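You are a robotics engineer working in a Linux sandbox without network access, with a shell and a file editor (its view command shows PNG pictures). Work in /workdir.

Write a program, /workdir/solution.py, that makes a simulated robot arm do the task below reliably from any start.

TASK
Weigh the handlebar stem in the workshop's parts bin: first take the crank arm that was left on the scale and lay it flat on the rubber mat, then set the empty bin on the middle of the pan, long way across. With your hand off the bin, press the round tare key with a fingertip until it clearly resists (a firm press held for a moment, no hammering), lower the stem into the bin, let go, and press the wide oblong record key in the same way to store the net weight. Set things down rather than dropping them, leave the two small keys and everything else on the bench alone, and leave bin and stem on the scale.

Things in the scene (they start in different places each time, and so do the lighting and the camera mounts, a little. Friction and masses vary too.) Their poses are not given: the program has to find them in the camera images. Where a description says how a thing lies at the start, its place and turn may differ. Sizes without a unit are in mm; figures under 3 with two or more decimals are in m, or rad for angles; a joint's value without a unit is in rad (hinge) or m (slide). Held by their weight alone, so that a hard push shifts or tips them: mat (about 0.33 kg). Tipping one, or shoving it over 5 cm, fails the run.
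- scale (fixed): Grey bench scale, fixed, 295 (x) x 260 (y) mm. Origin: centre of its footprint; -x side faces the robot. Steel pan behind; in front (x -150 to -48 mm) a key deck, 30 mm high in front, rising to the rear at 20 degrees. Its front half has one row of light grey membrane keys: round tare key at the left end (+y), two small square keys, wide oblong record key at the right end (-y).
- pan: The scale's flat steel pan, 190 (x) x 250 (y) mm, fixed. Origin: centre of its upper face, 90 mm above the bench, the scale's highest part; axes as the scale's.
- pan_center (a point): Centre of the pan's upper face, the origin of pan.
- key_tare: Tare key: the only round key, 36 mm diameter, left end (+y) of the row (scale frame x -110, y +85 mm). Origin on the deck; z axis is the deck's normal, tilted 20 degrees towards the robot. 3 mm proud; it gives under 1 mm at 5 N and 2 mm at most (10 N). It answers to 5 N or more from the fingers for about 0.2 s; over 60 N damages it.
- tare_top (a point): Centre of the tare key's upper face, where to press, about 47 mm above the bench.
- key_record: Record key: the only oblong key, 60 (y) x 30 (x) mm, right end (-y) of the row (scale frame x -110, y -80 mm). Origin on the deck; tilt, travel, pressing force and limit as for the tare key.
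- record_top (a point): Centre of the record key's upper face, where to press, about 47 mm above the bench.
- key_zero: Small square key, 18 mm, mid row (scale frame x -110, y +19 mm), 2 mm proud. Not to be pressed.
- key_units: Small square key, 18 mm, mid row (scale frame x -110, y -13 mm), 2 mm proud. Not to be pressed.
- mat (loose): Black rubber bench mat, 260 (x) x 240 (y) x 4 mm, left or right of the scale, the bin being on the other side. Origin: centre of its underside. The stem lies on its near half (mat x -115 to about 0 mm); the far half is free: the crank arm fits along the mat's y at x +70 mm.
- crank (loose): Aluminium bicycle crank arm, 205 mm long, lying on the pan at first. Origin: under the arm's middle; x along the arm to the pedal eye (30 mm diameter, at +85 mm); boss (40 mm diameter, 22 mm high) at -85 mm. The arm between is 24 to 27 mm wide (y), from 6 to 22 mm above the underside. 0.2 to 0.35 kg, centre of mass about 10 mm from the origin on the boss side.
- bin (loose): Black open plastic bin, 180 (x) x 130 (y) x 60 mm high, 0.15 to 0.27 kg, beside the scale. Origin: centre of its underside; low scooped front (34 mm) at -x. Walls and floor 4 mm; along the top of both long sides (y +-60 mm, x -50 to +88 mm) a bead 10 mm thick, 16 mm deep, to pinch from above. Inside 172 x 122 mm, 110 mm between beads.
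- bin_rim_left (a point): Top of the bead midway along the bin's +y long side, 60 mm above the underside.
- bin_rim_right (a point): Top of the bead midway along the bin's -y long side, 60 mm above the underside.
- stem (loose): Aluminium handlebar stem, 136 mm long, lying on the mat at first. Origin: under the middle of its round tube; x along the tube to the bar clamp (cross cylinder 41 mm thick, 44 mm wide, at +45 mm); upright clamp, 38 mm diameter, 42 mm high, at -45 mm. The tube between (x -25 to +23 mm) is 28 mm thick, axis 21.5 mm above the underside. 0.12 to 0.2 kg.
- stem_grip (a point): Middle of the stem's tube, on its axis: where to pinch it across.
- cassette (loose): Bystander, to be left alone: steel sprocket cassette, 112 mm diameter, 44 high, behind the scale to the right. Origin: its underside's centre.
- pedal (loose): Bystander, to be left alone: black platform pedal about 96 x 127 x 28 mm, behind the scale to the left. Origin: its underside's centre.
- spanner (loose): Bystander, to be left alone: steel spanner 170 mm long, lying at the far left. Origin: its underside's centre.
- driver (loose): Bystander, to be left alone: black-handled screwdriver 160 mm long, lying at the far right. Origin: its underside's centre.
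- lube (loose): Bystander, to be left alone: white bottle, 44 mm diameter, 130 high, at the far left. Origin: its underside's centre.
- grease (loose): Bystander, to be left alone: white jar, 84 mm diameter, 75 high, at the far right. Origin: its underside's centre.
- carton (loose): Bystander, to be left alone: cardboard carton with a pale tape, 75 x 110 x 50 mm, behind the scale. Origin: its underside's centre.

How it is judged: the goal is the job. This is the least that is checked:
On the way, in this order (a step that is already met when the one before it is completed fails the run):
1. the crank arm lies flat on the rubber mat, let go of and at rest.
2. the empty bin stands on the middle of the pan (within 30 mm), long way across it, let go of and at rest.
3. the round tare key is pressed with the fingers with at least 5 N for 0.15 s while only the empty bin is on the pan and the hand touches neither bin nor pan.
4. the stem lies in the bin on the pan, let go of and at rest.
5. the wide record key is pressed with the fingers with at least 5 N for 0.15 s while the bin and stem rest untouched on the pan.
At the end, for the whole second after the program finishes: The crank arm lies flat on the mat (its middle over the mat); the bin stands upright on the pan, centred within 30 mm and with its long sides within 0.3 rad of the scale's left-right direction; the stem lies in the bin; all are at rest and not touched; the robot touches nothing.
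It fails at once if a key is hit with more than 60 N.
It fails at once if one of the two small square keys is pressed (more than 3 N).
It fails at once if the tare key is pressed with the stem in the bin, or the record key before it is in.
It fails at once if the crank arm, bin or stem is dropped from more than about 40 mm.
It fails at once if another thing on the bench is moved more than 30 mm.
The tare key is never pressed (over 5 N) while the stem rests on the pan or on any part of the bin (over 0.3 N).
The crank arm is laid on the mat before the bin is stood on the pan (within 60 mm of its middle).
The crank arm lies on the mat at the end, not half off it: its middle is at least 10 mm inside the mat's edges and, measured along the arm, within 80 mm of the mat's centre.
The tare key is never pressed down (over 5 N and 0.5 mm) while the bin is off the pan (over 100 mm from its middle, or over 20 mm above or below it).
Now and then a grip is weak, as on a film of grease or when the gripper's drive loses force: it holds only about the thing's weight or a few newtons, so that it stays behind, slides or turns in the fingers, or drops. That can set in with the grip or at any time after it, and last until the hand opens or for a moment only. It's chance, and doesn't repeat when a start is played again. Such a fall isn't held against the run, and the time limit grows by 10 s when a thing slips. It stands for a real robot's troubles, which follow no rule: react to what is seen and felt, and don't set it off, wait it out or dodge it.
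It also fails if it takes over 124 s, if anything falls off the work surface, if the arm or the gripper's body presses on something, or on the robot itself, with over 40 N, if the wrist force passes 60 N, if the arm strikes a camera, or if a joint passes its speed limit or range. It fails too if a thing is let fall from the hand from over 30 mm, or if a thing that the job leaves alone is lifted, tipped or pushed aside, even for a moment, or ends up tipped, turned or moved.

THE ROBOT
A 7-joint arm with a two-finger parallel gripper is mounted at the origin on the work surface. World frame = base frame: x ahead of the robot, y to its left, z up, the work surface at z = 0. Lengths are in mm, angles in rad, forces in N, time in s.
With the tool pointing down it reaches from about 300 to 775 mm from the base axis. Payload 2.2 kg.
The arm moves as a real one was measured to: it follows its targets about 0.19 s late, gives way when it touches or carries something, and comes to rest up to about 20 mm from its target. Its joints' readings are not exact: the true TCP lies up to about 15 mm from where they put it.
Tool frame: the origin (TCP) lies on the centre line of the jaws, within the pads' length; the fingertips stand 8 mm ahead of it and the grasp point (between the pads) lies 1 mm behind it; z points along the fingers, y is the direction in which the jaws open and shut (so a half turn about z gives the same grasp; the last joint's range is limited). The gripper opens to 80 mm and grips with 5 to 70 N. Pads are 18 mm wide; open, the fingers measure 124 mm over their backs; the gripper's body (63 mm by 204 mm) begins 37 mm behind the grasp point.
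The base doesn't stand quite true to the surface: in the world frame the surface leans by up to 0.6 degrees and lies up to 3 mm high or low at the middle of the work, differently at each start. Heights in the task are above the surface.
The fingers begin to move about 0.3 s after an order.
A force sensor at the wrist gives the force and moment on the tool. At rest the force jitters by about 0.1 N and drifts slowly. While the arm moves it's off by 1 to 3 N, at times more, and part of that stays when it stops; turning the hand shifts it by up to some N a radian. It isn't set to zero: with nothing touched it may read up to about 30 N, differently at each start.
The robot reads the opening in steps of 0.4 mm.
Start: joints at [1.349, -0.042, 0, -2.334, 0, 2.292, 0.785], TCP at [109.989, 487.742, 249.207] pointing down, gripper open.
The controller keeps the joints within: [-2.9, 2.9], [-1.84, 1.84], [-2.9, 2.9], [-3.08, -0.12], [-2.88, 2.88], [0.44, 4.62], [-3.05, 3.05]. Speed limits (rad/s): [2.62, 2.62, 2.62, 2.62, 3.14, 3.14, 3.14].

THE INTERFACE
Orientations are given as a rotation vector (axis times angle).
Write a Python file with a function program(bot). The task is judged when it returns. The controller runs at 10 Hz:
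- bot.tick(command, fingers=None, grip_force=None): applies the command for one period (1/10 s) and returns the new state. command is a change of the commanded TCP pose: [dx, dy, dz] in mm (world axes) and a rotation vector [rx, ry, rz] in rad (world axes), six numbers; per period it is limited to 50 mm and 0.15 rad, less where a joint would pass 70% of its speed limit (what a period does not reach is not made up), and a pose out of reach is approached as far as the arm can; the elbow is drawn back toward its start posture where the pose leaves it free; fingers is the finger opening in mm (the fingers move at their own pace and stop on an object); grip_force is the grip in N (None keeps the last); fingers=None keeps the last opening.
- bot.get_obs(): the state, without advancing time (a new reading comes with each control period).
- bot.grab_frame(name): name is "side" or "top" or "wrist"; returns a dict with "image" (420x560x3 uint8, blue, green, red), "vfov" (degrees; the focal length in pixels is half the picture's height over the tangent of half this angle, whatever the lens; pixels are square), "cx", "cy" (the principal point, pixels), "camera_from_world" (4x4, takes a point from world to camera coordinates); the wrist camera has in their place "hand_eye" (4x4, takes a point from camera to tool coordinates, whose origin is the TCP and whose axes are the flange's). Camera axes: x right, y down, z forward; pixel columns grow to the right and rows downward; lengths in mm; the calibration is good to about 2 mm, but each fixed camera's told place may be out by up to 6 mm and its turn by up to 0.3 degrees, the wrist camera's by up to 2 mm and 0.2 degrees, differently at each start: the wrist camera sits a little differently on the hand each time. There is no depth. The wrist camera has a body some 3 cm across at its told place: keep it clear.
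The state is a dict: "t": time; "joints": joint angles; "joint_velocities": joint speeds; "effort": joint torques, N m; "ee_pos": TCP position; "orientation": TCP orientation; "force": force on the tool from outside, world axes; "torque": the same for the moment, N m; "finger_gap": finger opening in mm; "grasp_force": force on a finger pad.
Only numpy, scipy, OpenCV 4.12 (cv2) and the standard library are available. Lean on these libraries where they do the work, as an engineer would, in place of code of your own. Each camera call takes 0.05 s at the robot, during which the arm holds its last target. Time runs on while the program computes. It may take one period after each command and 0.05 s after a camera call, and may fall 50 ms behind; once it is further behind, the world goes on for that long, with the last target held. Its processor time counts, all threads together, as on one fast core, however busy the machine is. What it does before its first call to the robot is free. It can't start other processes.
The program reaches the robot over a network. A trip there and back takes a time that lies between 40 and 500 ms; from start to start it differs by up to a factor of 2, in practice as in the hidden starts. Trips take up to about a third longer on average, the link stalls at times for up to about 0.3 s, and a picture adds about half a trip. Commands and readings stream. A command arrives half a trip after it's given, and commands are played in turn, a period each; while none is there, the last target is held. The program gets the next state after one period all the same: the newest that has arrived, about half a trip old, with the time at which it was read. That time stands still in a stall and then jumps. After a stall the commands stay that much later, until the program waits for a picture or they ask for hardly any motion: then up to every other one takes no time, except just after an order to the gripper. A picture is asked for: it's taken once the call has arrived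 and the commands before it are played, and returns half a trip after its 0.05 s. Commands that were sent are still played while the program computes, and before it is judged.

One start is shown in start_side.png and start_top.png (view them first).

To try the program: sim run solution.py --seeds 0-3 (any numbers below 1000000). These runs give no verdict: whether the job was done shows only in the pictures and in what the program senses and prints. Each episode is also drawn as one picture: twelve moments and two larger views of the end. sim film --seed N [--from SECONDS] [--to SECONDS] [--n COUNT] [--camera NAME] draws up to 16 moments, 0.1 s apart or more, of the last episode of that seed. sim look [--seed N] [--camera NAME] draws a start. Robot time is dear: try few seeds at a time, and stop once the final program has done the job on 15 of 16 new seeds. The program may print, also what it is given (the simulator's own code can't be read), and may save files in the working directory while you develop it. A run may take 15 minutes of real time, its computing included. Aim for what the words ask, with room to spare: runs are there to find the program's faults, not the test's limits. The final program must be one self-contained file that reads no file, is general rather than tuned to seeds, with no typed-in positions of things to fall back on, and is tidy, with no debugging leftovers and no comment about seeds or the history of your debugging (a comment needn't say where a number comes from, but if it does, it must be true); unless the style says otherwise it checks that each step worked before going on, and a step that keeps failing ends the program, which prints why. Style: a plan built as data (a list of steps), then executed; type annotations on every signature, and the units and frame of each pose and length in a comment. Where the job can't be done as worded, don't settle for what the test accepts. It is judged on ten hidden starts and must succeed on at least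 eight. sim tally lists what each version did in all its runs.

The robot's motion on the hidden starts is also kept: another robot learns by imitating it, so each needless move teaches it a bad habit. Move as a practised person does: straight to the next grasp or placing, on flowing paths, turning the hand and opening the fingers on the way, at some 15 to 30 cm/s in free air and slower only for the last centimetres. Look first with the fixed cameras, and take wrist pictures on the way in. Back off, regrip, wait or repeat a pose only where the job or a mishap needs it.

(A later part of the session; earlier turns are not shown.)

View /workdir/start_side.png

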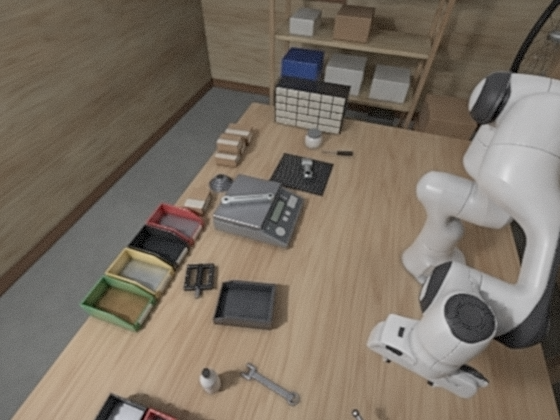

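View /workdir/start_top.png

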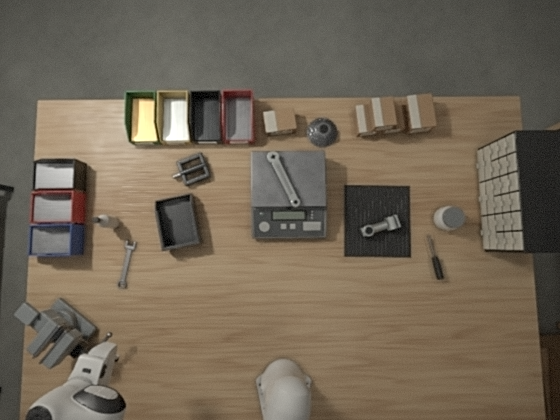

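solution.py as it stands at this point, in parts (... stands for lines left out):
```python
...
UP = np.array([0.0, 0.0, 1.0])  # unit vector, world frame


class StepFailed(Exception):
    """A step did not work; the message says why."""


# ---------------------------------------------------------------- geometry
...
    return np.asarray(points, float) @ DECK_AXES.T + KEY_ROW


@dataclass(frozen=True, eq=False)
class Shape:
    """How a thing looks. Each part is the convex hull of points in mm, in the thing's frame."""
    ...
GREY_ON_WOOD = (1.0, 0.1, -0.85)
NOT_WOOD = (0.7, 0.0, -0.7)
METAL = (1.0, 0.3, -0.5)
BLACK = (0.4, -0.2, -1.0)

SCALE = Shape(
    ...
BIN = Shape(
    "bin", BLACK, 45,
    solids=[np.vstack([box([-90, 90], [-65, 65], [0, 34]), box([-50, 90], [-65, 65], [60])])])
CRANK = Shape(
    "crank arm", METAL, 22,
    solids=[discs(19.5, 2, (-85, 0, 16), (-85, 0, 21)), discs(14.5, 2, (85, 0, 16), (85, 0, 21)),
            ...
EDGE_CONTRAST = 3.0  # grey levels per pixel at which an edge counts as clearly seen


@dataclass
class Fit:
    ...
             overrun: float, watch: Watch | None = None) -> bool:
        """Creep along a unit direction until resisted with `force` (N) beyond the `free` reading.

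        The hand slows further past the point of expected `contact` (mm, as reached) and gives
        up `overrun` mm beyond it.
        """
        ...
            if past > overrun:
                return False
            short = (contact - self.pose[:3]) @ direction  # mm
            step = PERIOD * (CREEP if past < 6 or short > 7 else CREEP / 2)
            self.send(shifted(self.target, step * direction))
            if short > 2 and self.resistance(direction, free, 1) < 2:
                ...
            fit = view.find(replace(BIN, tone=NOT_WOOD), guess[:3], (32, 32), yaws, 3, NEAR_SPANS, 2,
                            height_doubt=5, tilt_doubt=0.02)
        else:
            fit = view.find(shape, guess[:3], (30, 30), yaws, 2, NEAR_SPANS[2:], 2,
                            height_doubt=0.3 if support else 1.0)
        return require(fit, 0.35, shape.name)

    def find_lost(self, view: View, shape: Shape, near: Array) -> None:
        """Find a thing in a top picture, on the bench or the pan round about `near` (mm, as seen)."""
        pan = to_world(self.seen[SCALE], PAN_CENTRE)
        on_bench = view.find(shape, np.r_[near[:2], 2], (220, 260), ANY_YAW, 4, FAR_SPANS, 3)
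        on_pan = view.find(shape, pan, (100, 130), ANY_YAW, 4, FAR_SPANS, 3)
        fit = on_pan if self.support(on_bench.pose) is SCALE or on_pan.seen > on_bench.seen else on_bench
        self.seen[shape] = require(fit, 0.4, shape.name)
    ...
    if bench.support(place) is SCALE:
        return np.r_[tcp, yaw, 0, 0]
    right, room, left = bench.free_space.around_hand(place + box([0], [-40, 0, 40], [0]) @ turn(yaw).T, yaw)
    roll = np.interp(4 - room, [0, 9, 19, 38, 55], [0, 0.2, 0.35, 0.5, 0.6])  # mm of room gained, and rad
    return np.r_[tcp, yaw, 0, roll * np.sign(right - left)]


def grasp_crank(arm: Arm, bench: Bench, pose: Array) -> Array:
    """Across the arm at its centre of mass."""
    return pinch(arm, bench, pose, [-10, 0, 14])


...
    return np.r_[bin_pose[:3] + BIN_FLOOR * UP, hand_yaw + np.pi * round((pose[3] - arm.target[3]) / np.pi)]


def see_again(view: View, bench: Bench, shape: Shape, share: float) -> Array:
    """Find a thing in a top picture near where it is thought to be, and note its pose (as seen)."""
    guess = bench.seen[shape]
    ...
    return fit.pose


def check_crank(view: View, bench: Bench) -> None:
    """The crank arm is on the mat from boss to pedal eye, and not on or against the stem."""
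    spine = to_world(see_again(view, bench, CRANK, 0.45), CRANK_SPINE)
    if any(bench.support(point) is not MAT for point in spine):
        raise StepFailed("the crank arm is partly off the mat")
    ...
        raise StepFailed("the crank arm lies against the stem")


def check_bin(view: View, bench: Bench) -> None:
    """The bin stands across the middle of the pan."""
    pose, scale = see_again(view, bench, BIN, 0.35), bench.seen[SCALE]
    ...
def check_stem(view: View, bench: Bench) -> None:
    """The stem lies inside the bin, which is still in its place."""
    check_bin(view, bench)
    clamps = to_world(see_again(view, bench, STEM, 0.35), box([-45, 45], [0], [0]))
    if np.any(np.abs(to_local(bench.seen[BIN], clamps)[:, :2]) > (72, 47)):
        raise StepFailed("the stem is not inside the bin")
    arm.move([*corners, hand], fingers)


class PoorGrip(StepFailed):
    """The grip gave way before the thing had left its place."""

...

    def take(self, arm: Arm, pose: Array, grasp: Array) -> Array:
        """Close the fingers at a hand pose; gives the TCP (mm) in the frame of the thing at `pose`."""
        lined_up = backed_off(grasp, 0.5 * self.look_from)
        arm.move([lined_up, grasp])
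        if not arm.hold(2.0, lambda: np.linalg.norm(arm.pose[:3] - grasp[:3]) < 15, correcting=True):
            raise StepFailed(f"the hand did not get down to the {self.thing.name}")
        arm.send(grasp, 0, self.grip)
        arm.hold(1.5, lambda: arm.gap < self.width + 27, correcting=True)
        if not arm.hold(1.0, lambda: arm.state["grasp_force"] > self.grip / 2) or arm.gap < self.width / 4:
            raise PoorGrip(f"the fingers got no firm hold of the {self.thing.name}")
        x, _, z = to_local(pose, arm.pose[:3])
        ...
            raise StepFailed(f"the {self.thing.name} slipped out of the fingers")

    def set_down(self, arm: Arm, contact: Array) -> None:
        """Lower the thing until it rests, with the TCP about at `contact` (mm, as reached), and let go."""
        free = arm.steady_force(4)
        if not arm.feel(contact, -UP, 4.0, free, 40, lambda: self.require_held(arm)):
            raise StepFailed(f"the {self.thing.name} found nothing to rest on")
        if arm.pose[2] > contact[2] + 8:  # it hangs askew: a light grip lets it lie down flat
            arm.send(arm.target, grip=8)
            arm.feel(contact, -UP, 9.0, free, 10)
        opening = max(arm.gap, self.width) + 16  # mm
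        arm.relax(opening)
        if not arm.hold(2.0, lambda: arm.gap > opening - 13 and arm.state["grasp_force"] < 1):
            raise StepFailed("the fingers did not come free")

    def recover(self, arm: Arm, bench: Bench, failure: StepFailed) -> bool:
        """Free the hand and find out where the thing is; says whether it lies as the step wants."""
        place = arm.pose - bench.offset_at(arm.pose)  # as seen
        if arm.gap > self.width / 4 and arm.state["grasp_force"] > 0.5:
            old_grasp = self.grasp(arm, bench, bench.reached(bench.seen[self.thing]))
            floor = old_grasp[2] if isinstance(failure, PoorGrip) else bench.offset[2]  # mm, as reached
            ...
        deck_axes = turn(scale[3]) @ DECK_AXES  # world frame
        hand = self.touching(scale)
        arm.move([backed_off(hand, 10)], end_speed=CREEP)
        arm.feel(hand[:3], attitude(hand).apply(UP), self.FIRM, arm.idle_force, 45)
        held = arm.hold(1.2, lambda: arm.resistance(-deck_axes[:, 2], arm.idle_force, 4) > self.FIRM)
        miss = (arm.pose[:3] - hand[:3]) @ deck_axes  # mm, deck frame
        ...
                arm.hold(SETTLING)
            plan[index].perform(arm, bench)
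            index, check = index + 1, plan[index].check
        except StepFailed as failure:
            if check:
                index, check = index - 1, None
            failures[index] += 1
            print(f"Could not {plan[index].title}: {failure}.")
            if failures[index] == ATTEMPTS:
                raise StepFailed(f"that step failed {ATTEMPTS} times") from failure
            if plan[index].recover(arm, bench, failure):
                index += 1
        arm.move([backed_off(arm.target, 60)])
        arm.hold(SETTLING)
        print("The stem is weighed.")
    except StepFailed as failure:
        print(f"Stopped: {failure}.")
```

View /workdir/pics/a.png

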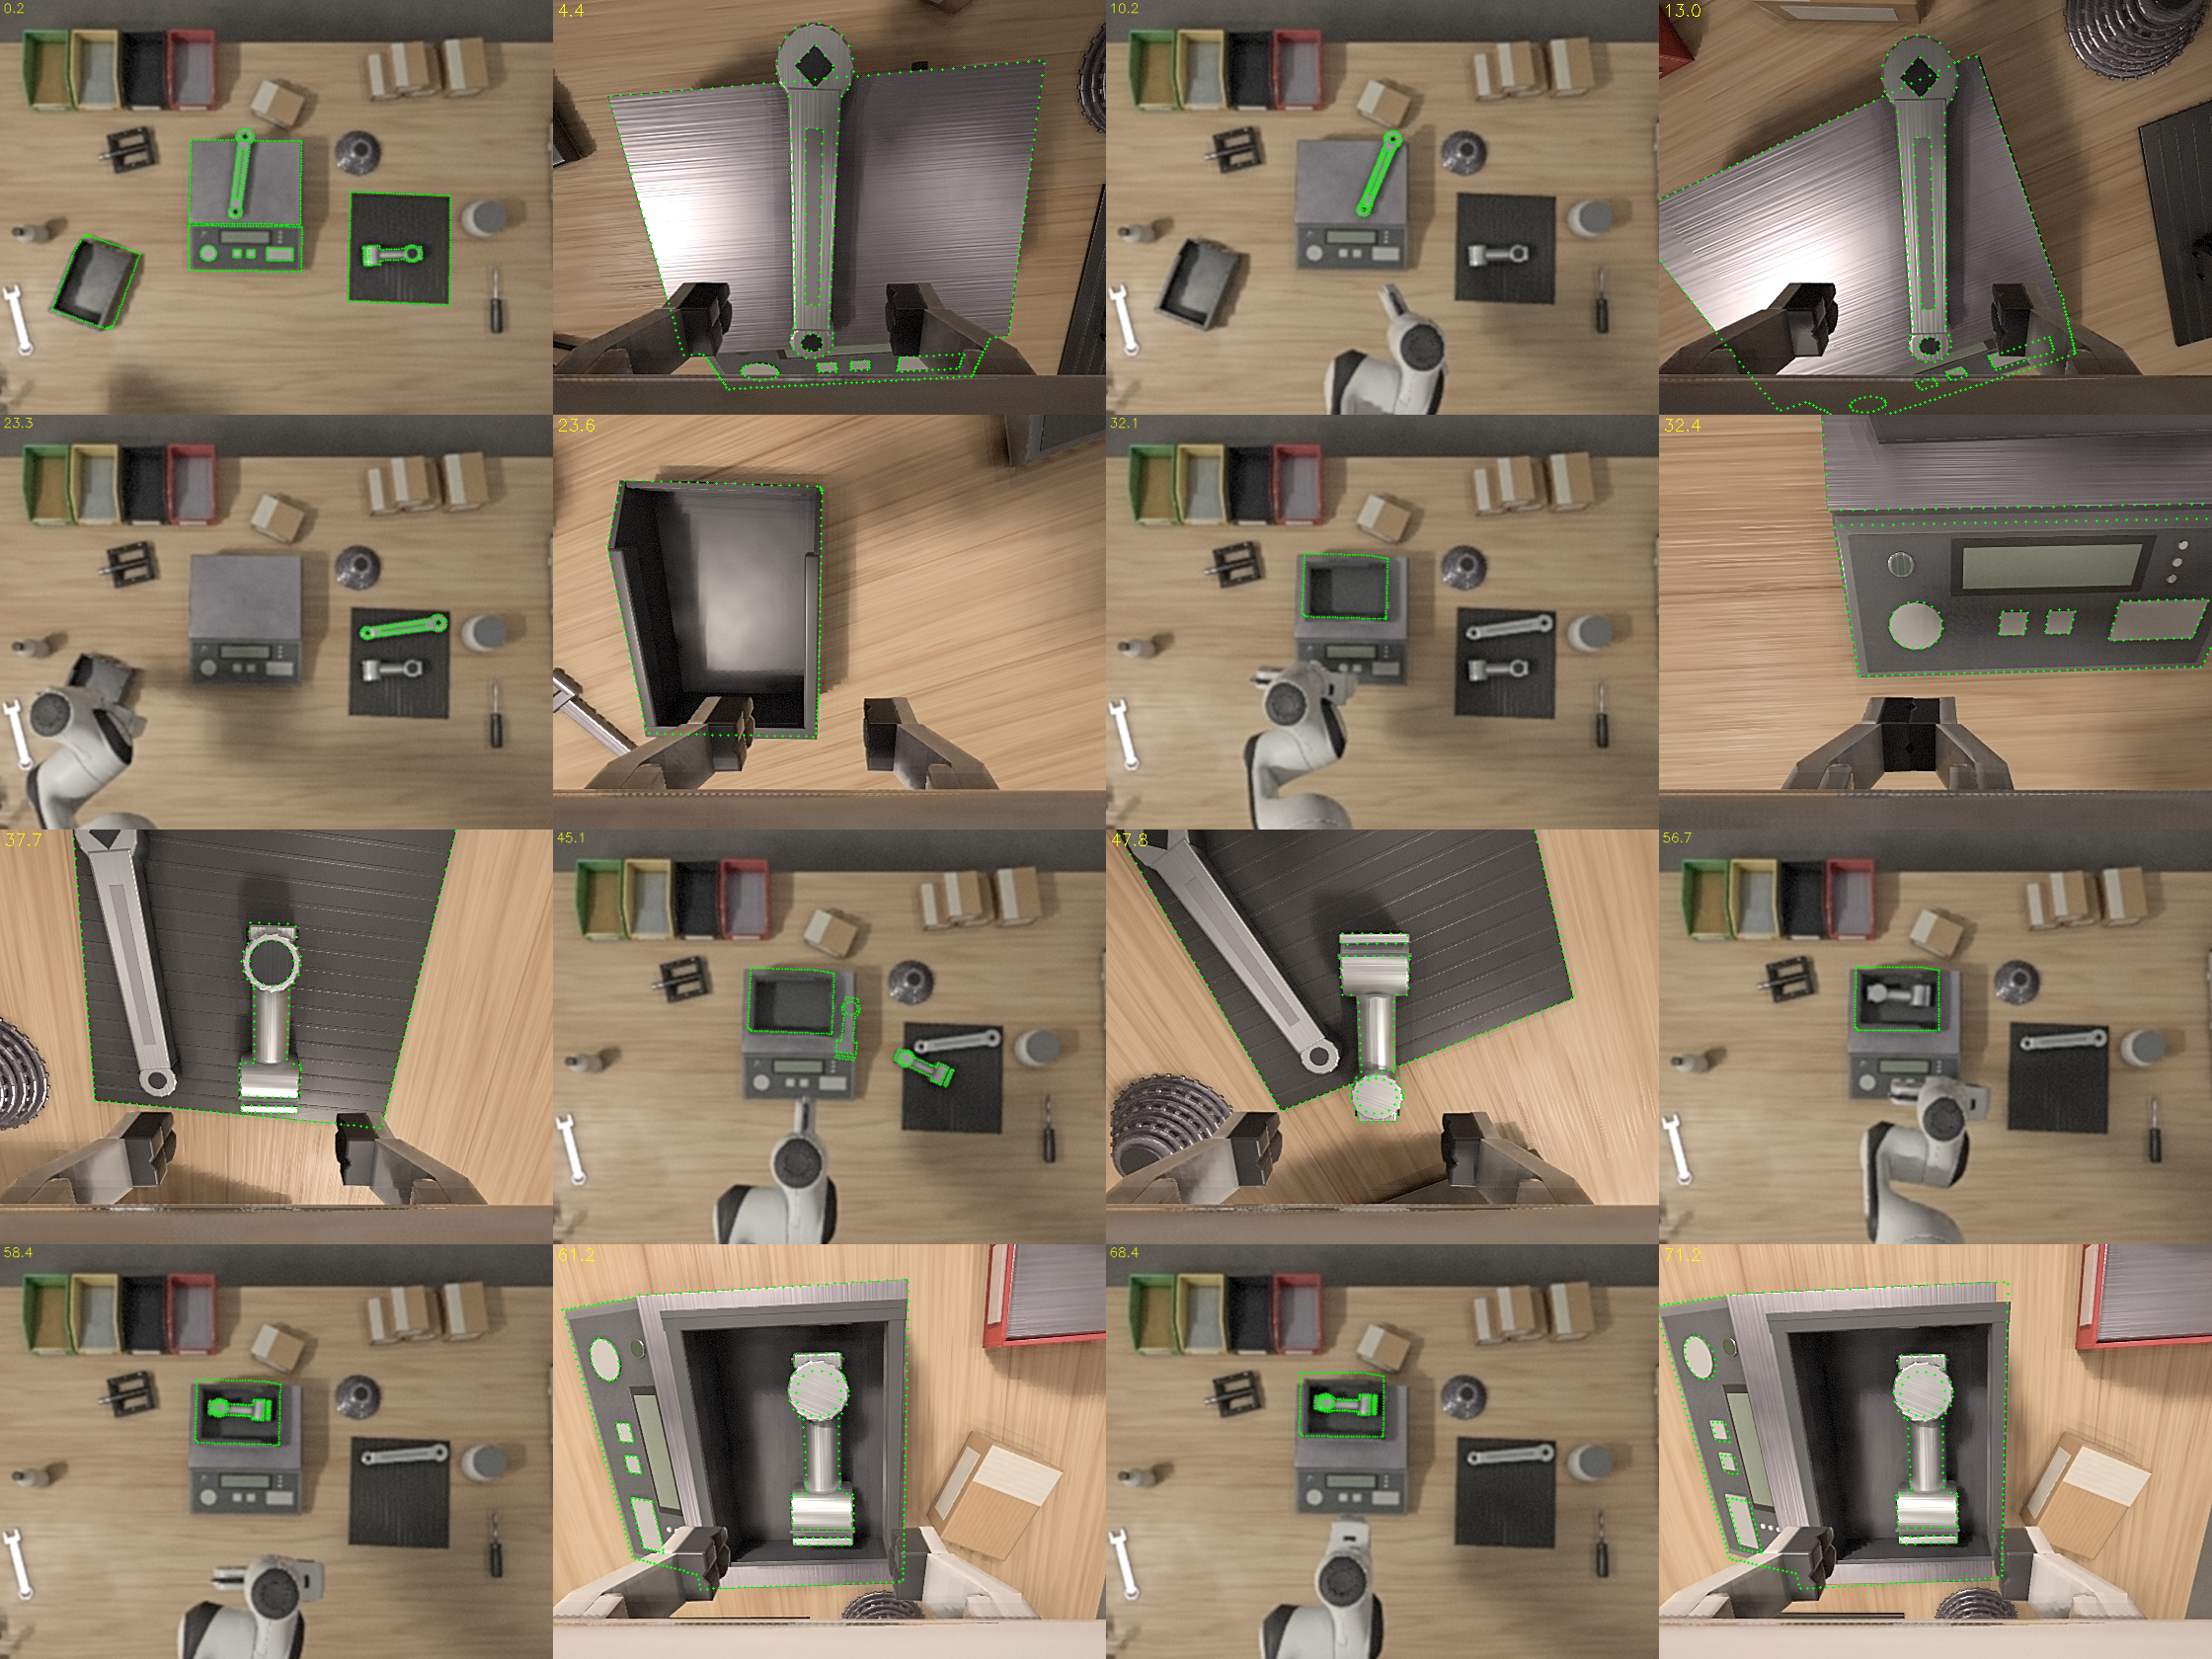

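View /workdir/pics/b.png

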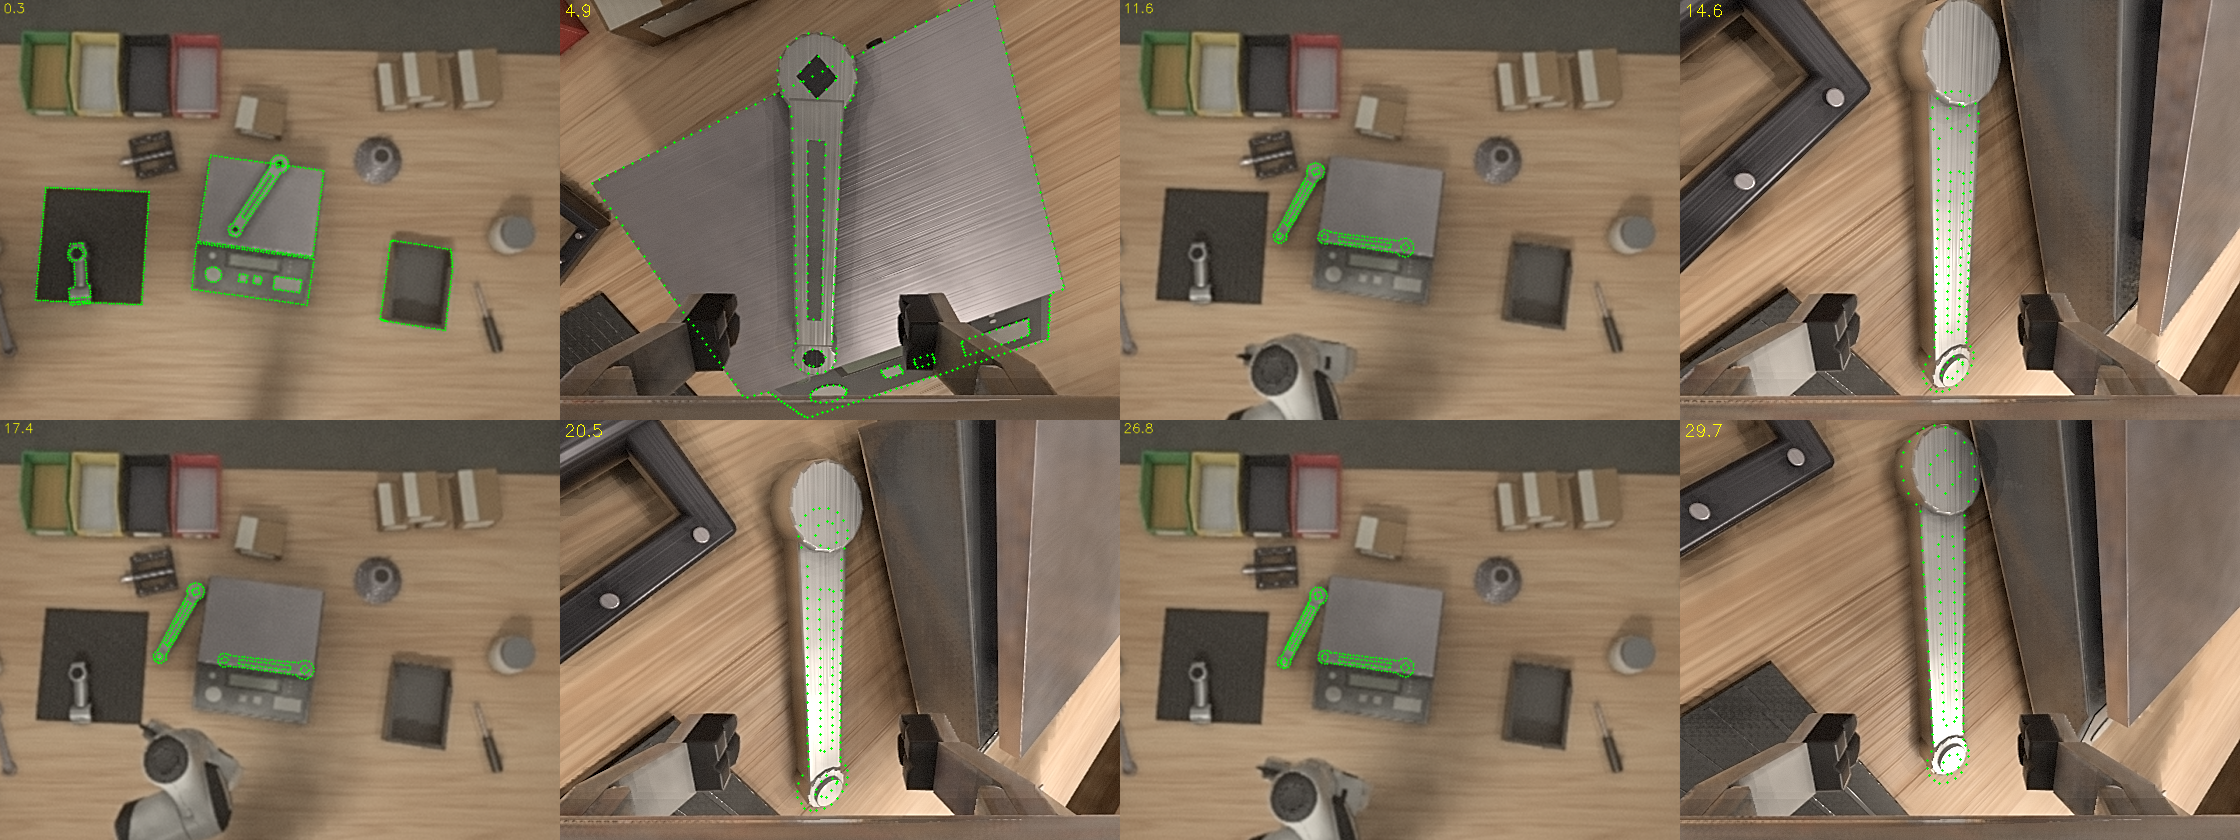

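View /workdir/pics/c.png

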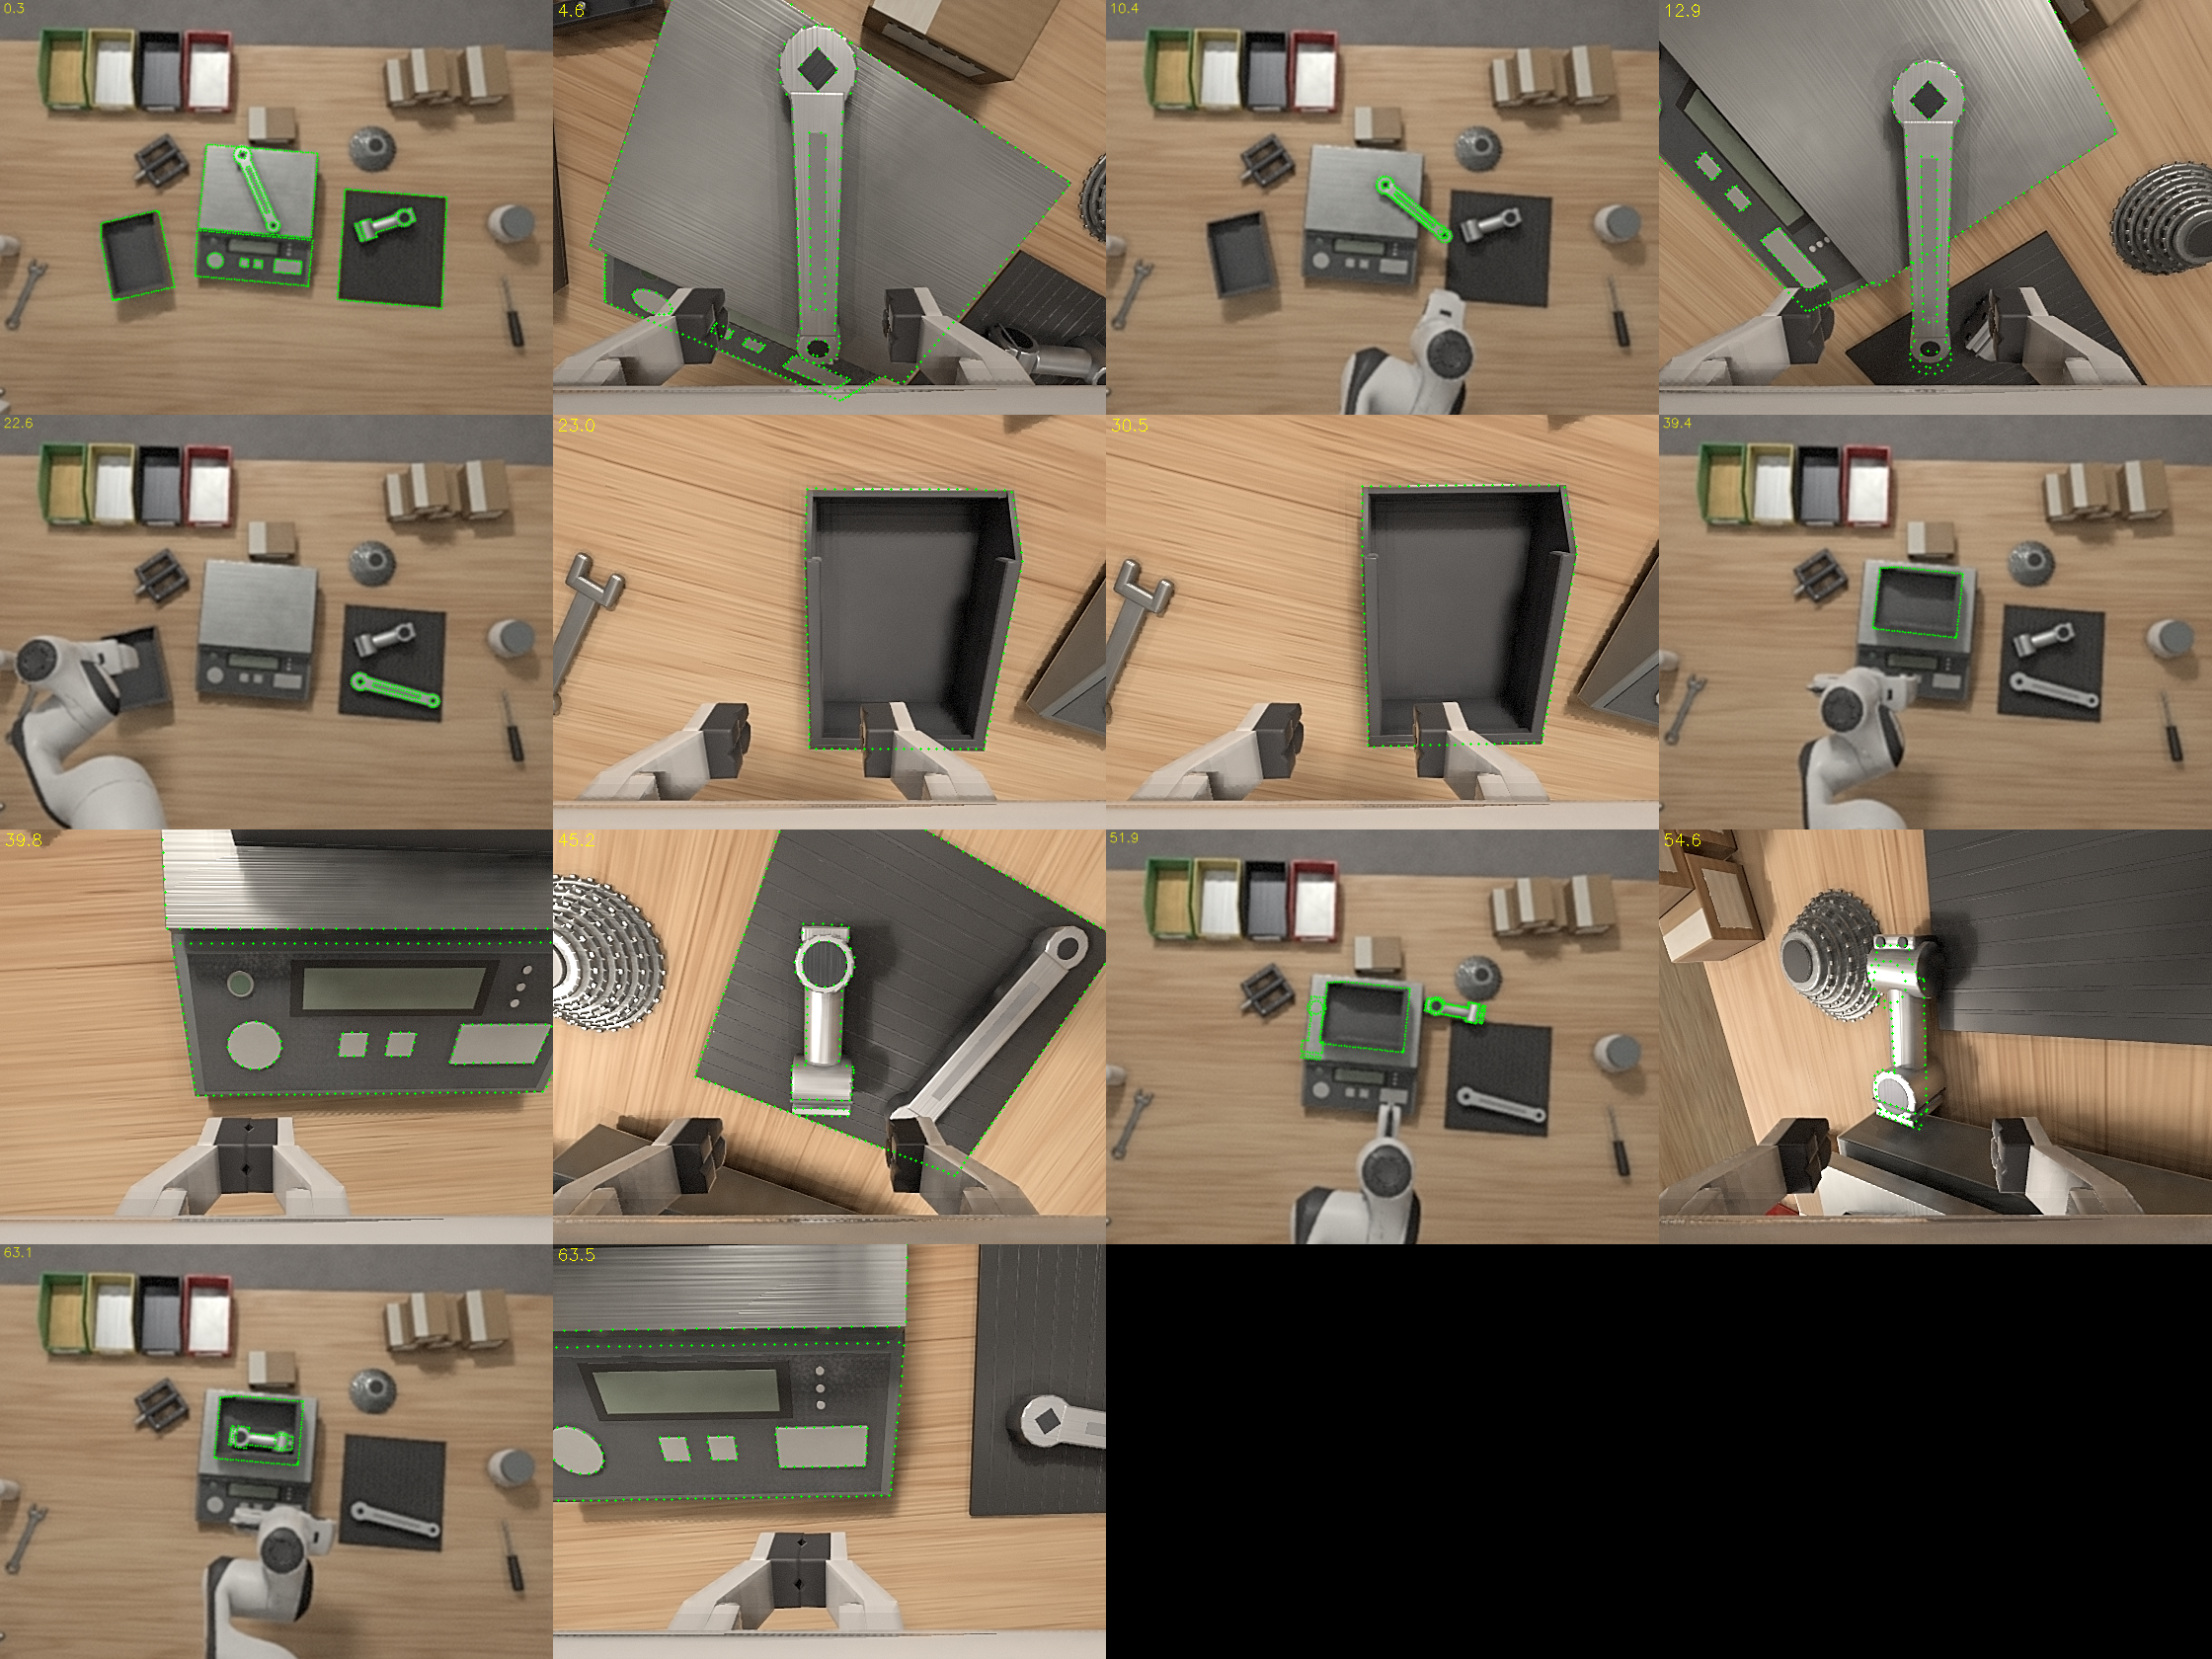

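```bash
cd /workdir; python3 - <<'E'
s=open('solution.py').read()
def cut(a,b,new):
    global s
    i=s.index(a);j=s.index(b,i) if b else len(s);s=s[:i]+new+s[j:]
def rep(a,b):
    global s
    assert a in s,a
    s=s.replace(a,b)
rep("BLACK = (0.4, -0.2, -1.0)","BLACK_ON_WOOD = (0.4, -0.2, -1.0)\nBLACK_ON_STEEL = (-1.2, -0.5, 0.8)")
s=s.replace(" BLACK, "," BLACK_ON_WOOD, ")
rep("CRANK = Shape(","BIN_ON_PAN = replace(BIN, tone=BLACK_ON_STEEL)\nCRANK = Shape(")
rep("            fit = view.find(shape, guess[:3], (30, 30)","            fit = view.find(BIN_ON_PAN if shape is BIN else shape, guess[:3], (30, 30)")
rep("on_pan = view.find(shape, pan","on_pan = view.find(BIN_ON_PAN if shape is BIN else shape, pan")
cut("def see_again","def check_crank",'''def see_again(view: View, bench: Bench, shape: Shape) -> Array:
    """Find a thing in a top picture where it was put, or else close by, and note its pose (as seen)."""
    guess, look = bench.seen[shape], BIN_ON_PAN if shape is BIN else shape
    in_place = view.refine(look, guess, FAR_SPANS[1:])
    close_by = view.find(look, guess[:3], (36, 36), guess[3] + np.linspace(-0.3, 0.3, 11), 3, FAR_SPANS)
    bench.seen[shape] = require(close_by if close_by.seen > 1.2 * in_place.seen else in_place, 0.3, shape.name)
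    return bench.seen[shape]


''')
rep("CRANK, 0.45)","CRANK)");rep("STEM, 0.35)","STEM)")
cut("def check_bin","    clamps =",'''def bin_is_centred(view: View, bench: Bench, distance: float, angle: float) -> bool:
    """Whether the bin stands across the middle of the pan, within a distance (mm) and an angle (rad)."""
    pose, scale = see_again(view, bench, BIN), bench.seen[SCALE]
    return bool(np.linalg.norm((to_local(scale, pose[:3]) - PAN_CENTRE)[:2]) < distance
                and abs(wrap(pose[3] - scale[3] - np.pi / 2, np.pi)) < angle)


def check_bin(view: View, bench: Bench) -> None:
    """The bin stands across the middle of the pan, with room to spare."""
    if not bin_is_centred(view, bench, 16, 0.15):
        raise StepFailed("the bin is not square on the middle of the pan")


def check_stem(view: View, bench: Bench) -> None:
    """The stem lies inside the bin, which is still in its place."""
    if not bin_is_centred(view, bench, 30, 0.3):
        raise JobFailed("the bin has been knocked off the middle of the pan since it was tared")
''')
rep('''class StepFailed(Exception):
    """A step did not work; the message says why."""
''','''class JobFailed(Exception):
    """The job cannot go on; the message says why."""


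class StepFailed(JobFailed):
    """A step did not work, but may on another try."""


class PoorGrip(StepFailed):
    """The grip gave way before the thing had left its place."""
''')
i=s.rindex("class PoorGrip");s=s[:i]+s[s.index("@dataclass",i):]
rep('raise StepFailed(f"that step','raise JobFailed(f"that step')
rep('''    except StepFailed as failure:
        print(f"Stopped''','''    except JobFailed as failure:
        print(f"Stopped''')
rep("return require(fit, 0.35, shape.name)","return require(fit, 0.3, shape.name)")
cut("        The hand slows further","            step = PERIOD",'''        The hand slows further at the point of expected `contact` (mm, as reached), and gives up
        when it has got `overrun` mm beyond it. Says whether it was resisted.
        """
        while self.resistance(direction, free, 2) < force:
            past = (self.target[:3] - contact) @ direction  # mm
            short = (contact - self.pose[:3]) @ direction  # mm
            if -short > overrun or past > overrun + 35:
                return False
''')
rep("arm.idle_force, 45)","arm.idle_force, 12)")
cut('''        """Lower the thing until''','        opening = max','''        """Lower the thing until it rests, with the TCP about at `contact` (mm, as reached), and let go.

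        A weak grip slides instead of passing on the resistance, so the descent also ends a little
        below the expected height.
        """
        free = arm.steady_force(4)  # N, world frame
        arm.feel(contact, -UP, 4.0, free, 5, lambda: self.require_held(arm))
        if arm.pose[2] > contact[2] + 8:  # it hangs askew: a light grip lets it lie down flat
            arm.send(arm.target, grip=8)
            arm.feel(contact, -UP, 9.0, free, -4)
''')
rep('''[0, 9, 19, 38, 55], [0, 0.2, 0.35, 0.5, 0.6]''','[0, 9, 19], [0, 0.2, 0.35]')
rep('''    """Across the arm at its centre of mass."""
    return pinch(arm, bench, pose, [-10, 0, 14])''','''    """Across the arm at its centre of mass, or further along if the hand has more room there."""
    return min((pinch(arm, bench, pose, [x, 0, 13.5]) for x in (-10, 20, -40, 50)), key=lambda hand: abs(hand[5]))''')
rep('''        lined_up = backed_off(grasp, 0.5 * self.look_from)
        arm.move([lined_up, grasp])
''','''        lined_up = backed_off(grasp, 0.5 * self.look_from)
        if grasp[5]:  # rolled, so close to something: go in by feel
            arm.move([lined_up], end_speed=CREEP)
            arm.feel(grasp[:3], attitude(grasp).apply(UP), 6.0, arm.idle_force, -14)
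        else:
            arm.move([lined_up, grasp])
''')
rep('if arm.gap > self.width / 4 and arm.state["grasp_force"] > 0.5','if self.width / 4 < arm.gap < self.width + 20 and arm.state["grasp_force"] > 0.5')
open('solution.py','w').write(s)
E
cat > t5.py <<'E'
import pickle,glob,solution as S
from solution import *
np.set_printoptions(precision=2,suppress=True,linewidth=200)
for n in sorted(glob.glob('data/r*.pkl')):
    log,pics,fits=pickle.load(open(n,'rb'));sc=fits[0][2]
    for k,nm,p,P,seen in fits:
        if nm=='bin' and k and pics[k][0]=='top' and p[2]>50:
            v=View(pics[k][1],pics[k][1]['camera_from_world'],np.zeros(3));g=np.r_[to_world(sc,PAN_CENTRE),p[3]]
            a=v.refine(BIN_ON_PAN,g,FAR_SPANS[1:]);b=v.find(BIN_ON_PAN,g[:3],(36,36),g[3]+np.linspace(-.3,.3,11),3,FAR_SPANS)
            print(n,k,'old',(to_local(sc,p[:3])-PAN_CENTRE)[:2],'%.2f'%seen,*[((to_local(sc,f.pose[:3])-PAN_CENTRE)[:2],round(f.seen,2)) for f in (a,b)])
    q=np.array([o['joints'] for _,_,o in log]);print('   q',q.min(0),q.max(0))
E
python3 t5.py
```

```text
data/r2488.pkl 4 old [2.68 1.14] 0.71 (array([0.9 , 1.13]), 0.67) (array([2.59, 1.19]), 0.72)
data/r2488.pkl 7 old [-0.47  0.64] 0.84 (array([-0.69,  0.68]), 0.85) (array([-0.76,  0.75]), 0.85)
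   q [-0.57 -0.23 -0.44 -2.73 -0.24  2.28 -0.86] [ 1.35  0.68  0.22 -1.8   0.5   3.17  1.05]
data/r5882.pkl 4 old [-10.91   4.84] 0.61 (array([-0.89,  4.01]), 0.51) (array([-10.72,   4.48]), 0.63)
data/r5882.pkl 7 old [15.37 -9.15] 0.78 (array([0.79, 2.98]), 0.33) (array([-12.65, -10.77]), 0.53)
   q [-0.38 -0.09 -0.37 -2.59 -0.21  2.18 -1.86] [ 1.35  0.99  0.33 -1.33  0.18  3.1   1.43]
   q [ 0.1  -0.51 -0.38 -2.95 -0.32  1.37  0.79] [ 1.35  1.31  0.1  -0.52  0.16  2.55  1.81]
data/r7649.pkl 7 old [ 2.22 -2.54] 0.74 (array([ 1.31, -2.54]), 0.77) (array([ 1.51, -2.59]), 0.76)
data/r7649.pkl 10 old [ 2.28 -2.69] 0.76 (array([ 1.49, -2.59]), 0.77) (array([ 1.65, -2.66]), 0.77)
data/r7649.pkl 12 old [ 4.21 -2.05] 0.69 (array([ 2.89, -1.98]), 0.72) (array([ 3.25, -2.11]), 0.72)
   q [-0.55 -0.58 -0.4  -2.88 -0.42  2.2  -1.11] [ 1.35  0.82  0.32 -1.82  0.48  3.25  2.48]
data/r8272.pkl 4 old [ -54.11 -116.61] 0.40 (array([6.57, 1.77]), 0.04) (array([-21.64, -29.84]), 0.24)
data/r8272.pkl 6 old [-1.64  2.48] 0.63 (array([-1.97,  2.29]), 0.64) (array([-2.05,  2.37]), 0.64)
data/r8272.pkl 9 old [-1.74  2.72] 0.67 (array([-2.03,  2.53]), 0.69) (array([-2.14,  2.66]), 0.69)
   q [-0.5  -0.44 -0.44 -2.89 -0.31  2.24 -2.13] [ 1.35  0.72  0.39 -1.73  0.23  3.16  2.44]
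data/r8770.pkl 4 old [2.1 2.7] 0.75 (array([1.42, 2.63]), 0.76) (array([1.8 , 2.65]), 0.76)
data/r8770.pkl 7 old [2.51 2.49] 0.75 (array([1.52, 2.4 ]), 0.77) (array([2.02, 2.45]), 0.77)
   q [-0.46 -0.18 -0.41 -2.84 -1.01  2.27 -0.74] [ 1.35  0.61  0.31 -1.98  0.89  3.24  2.35]
data/r9317.pkl 4 old [ 0.71 -3.38] 0.67 (array([ 0.43, -3.26]), 0.67) (array([-13.88,  -6.19]), 0.57)
data/r9317.pkl 7 old [ 0.4 -3.6] 0.65 (array([ 0.07, -3.5 ]), 0.62) (array([-13.99,  -8.14]), 0.58)
   q [-0.63 -0.27 -0.46 -2.86 -0.4   2.29 -0.94] [ 1.35  0.65  0.28 -1.99  0.82  3.26  2.25]
data/r9555.pkl 6 old [16.91 10.91] 0.60 (array([-0.46, -2.5 ]), 0.3) (array([7.52, 6.66]), 0.4)
data/r9555.pkl 9 old [17.26 13.08] 0.62 (array([0.83, 2.24]), 0.27) (array([ 9.91, 11.84]), 0.36)
data/r9555.pkl 11 old [21.61 13.06] 0.50 (array([2.19, 2.27]), 0.35) (array([20.69, 11.66]), 0.34)
data/r9555.pkl 12 old [24.77 13.76] 0.46 (array([2.1 , 2.26]), 0.36) (array([31.87, 21.23]), 0.54)
data/r9555.pkl 14 old [41.53 18.88] 0.36 (array([-0.29,  1.36]), 0.2) (array([36.78, 10.55]), 0.28)
   q [-0.5  -0.59 -0.37 -2.91 -0.39  2.07 -0.66] [ 1.35  0.88  0.37 -1.54  0.18  3.09  2.5 ]
```

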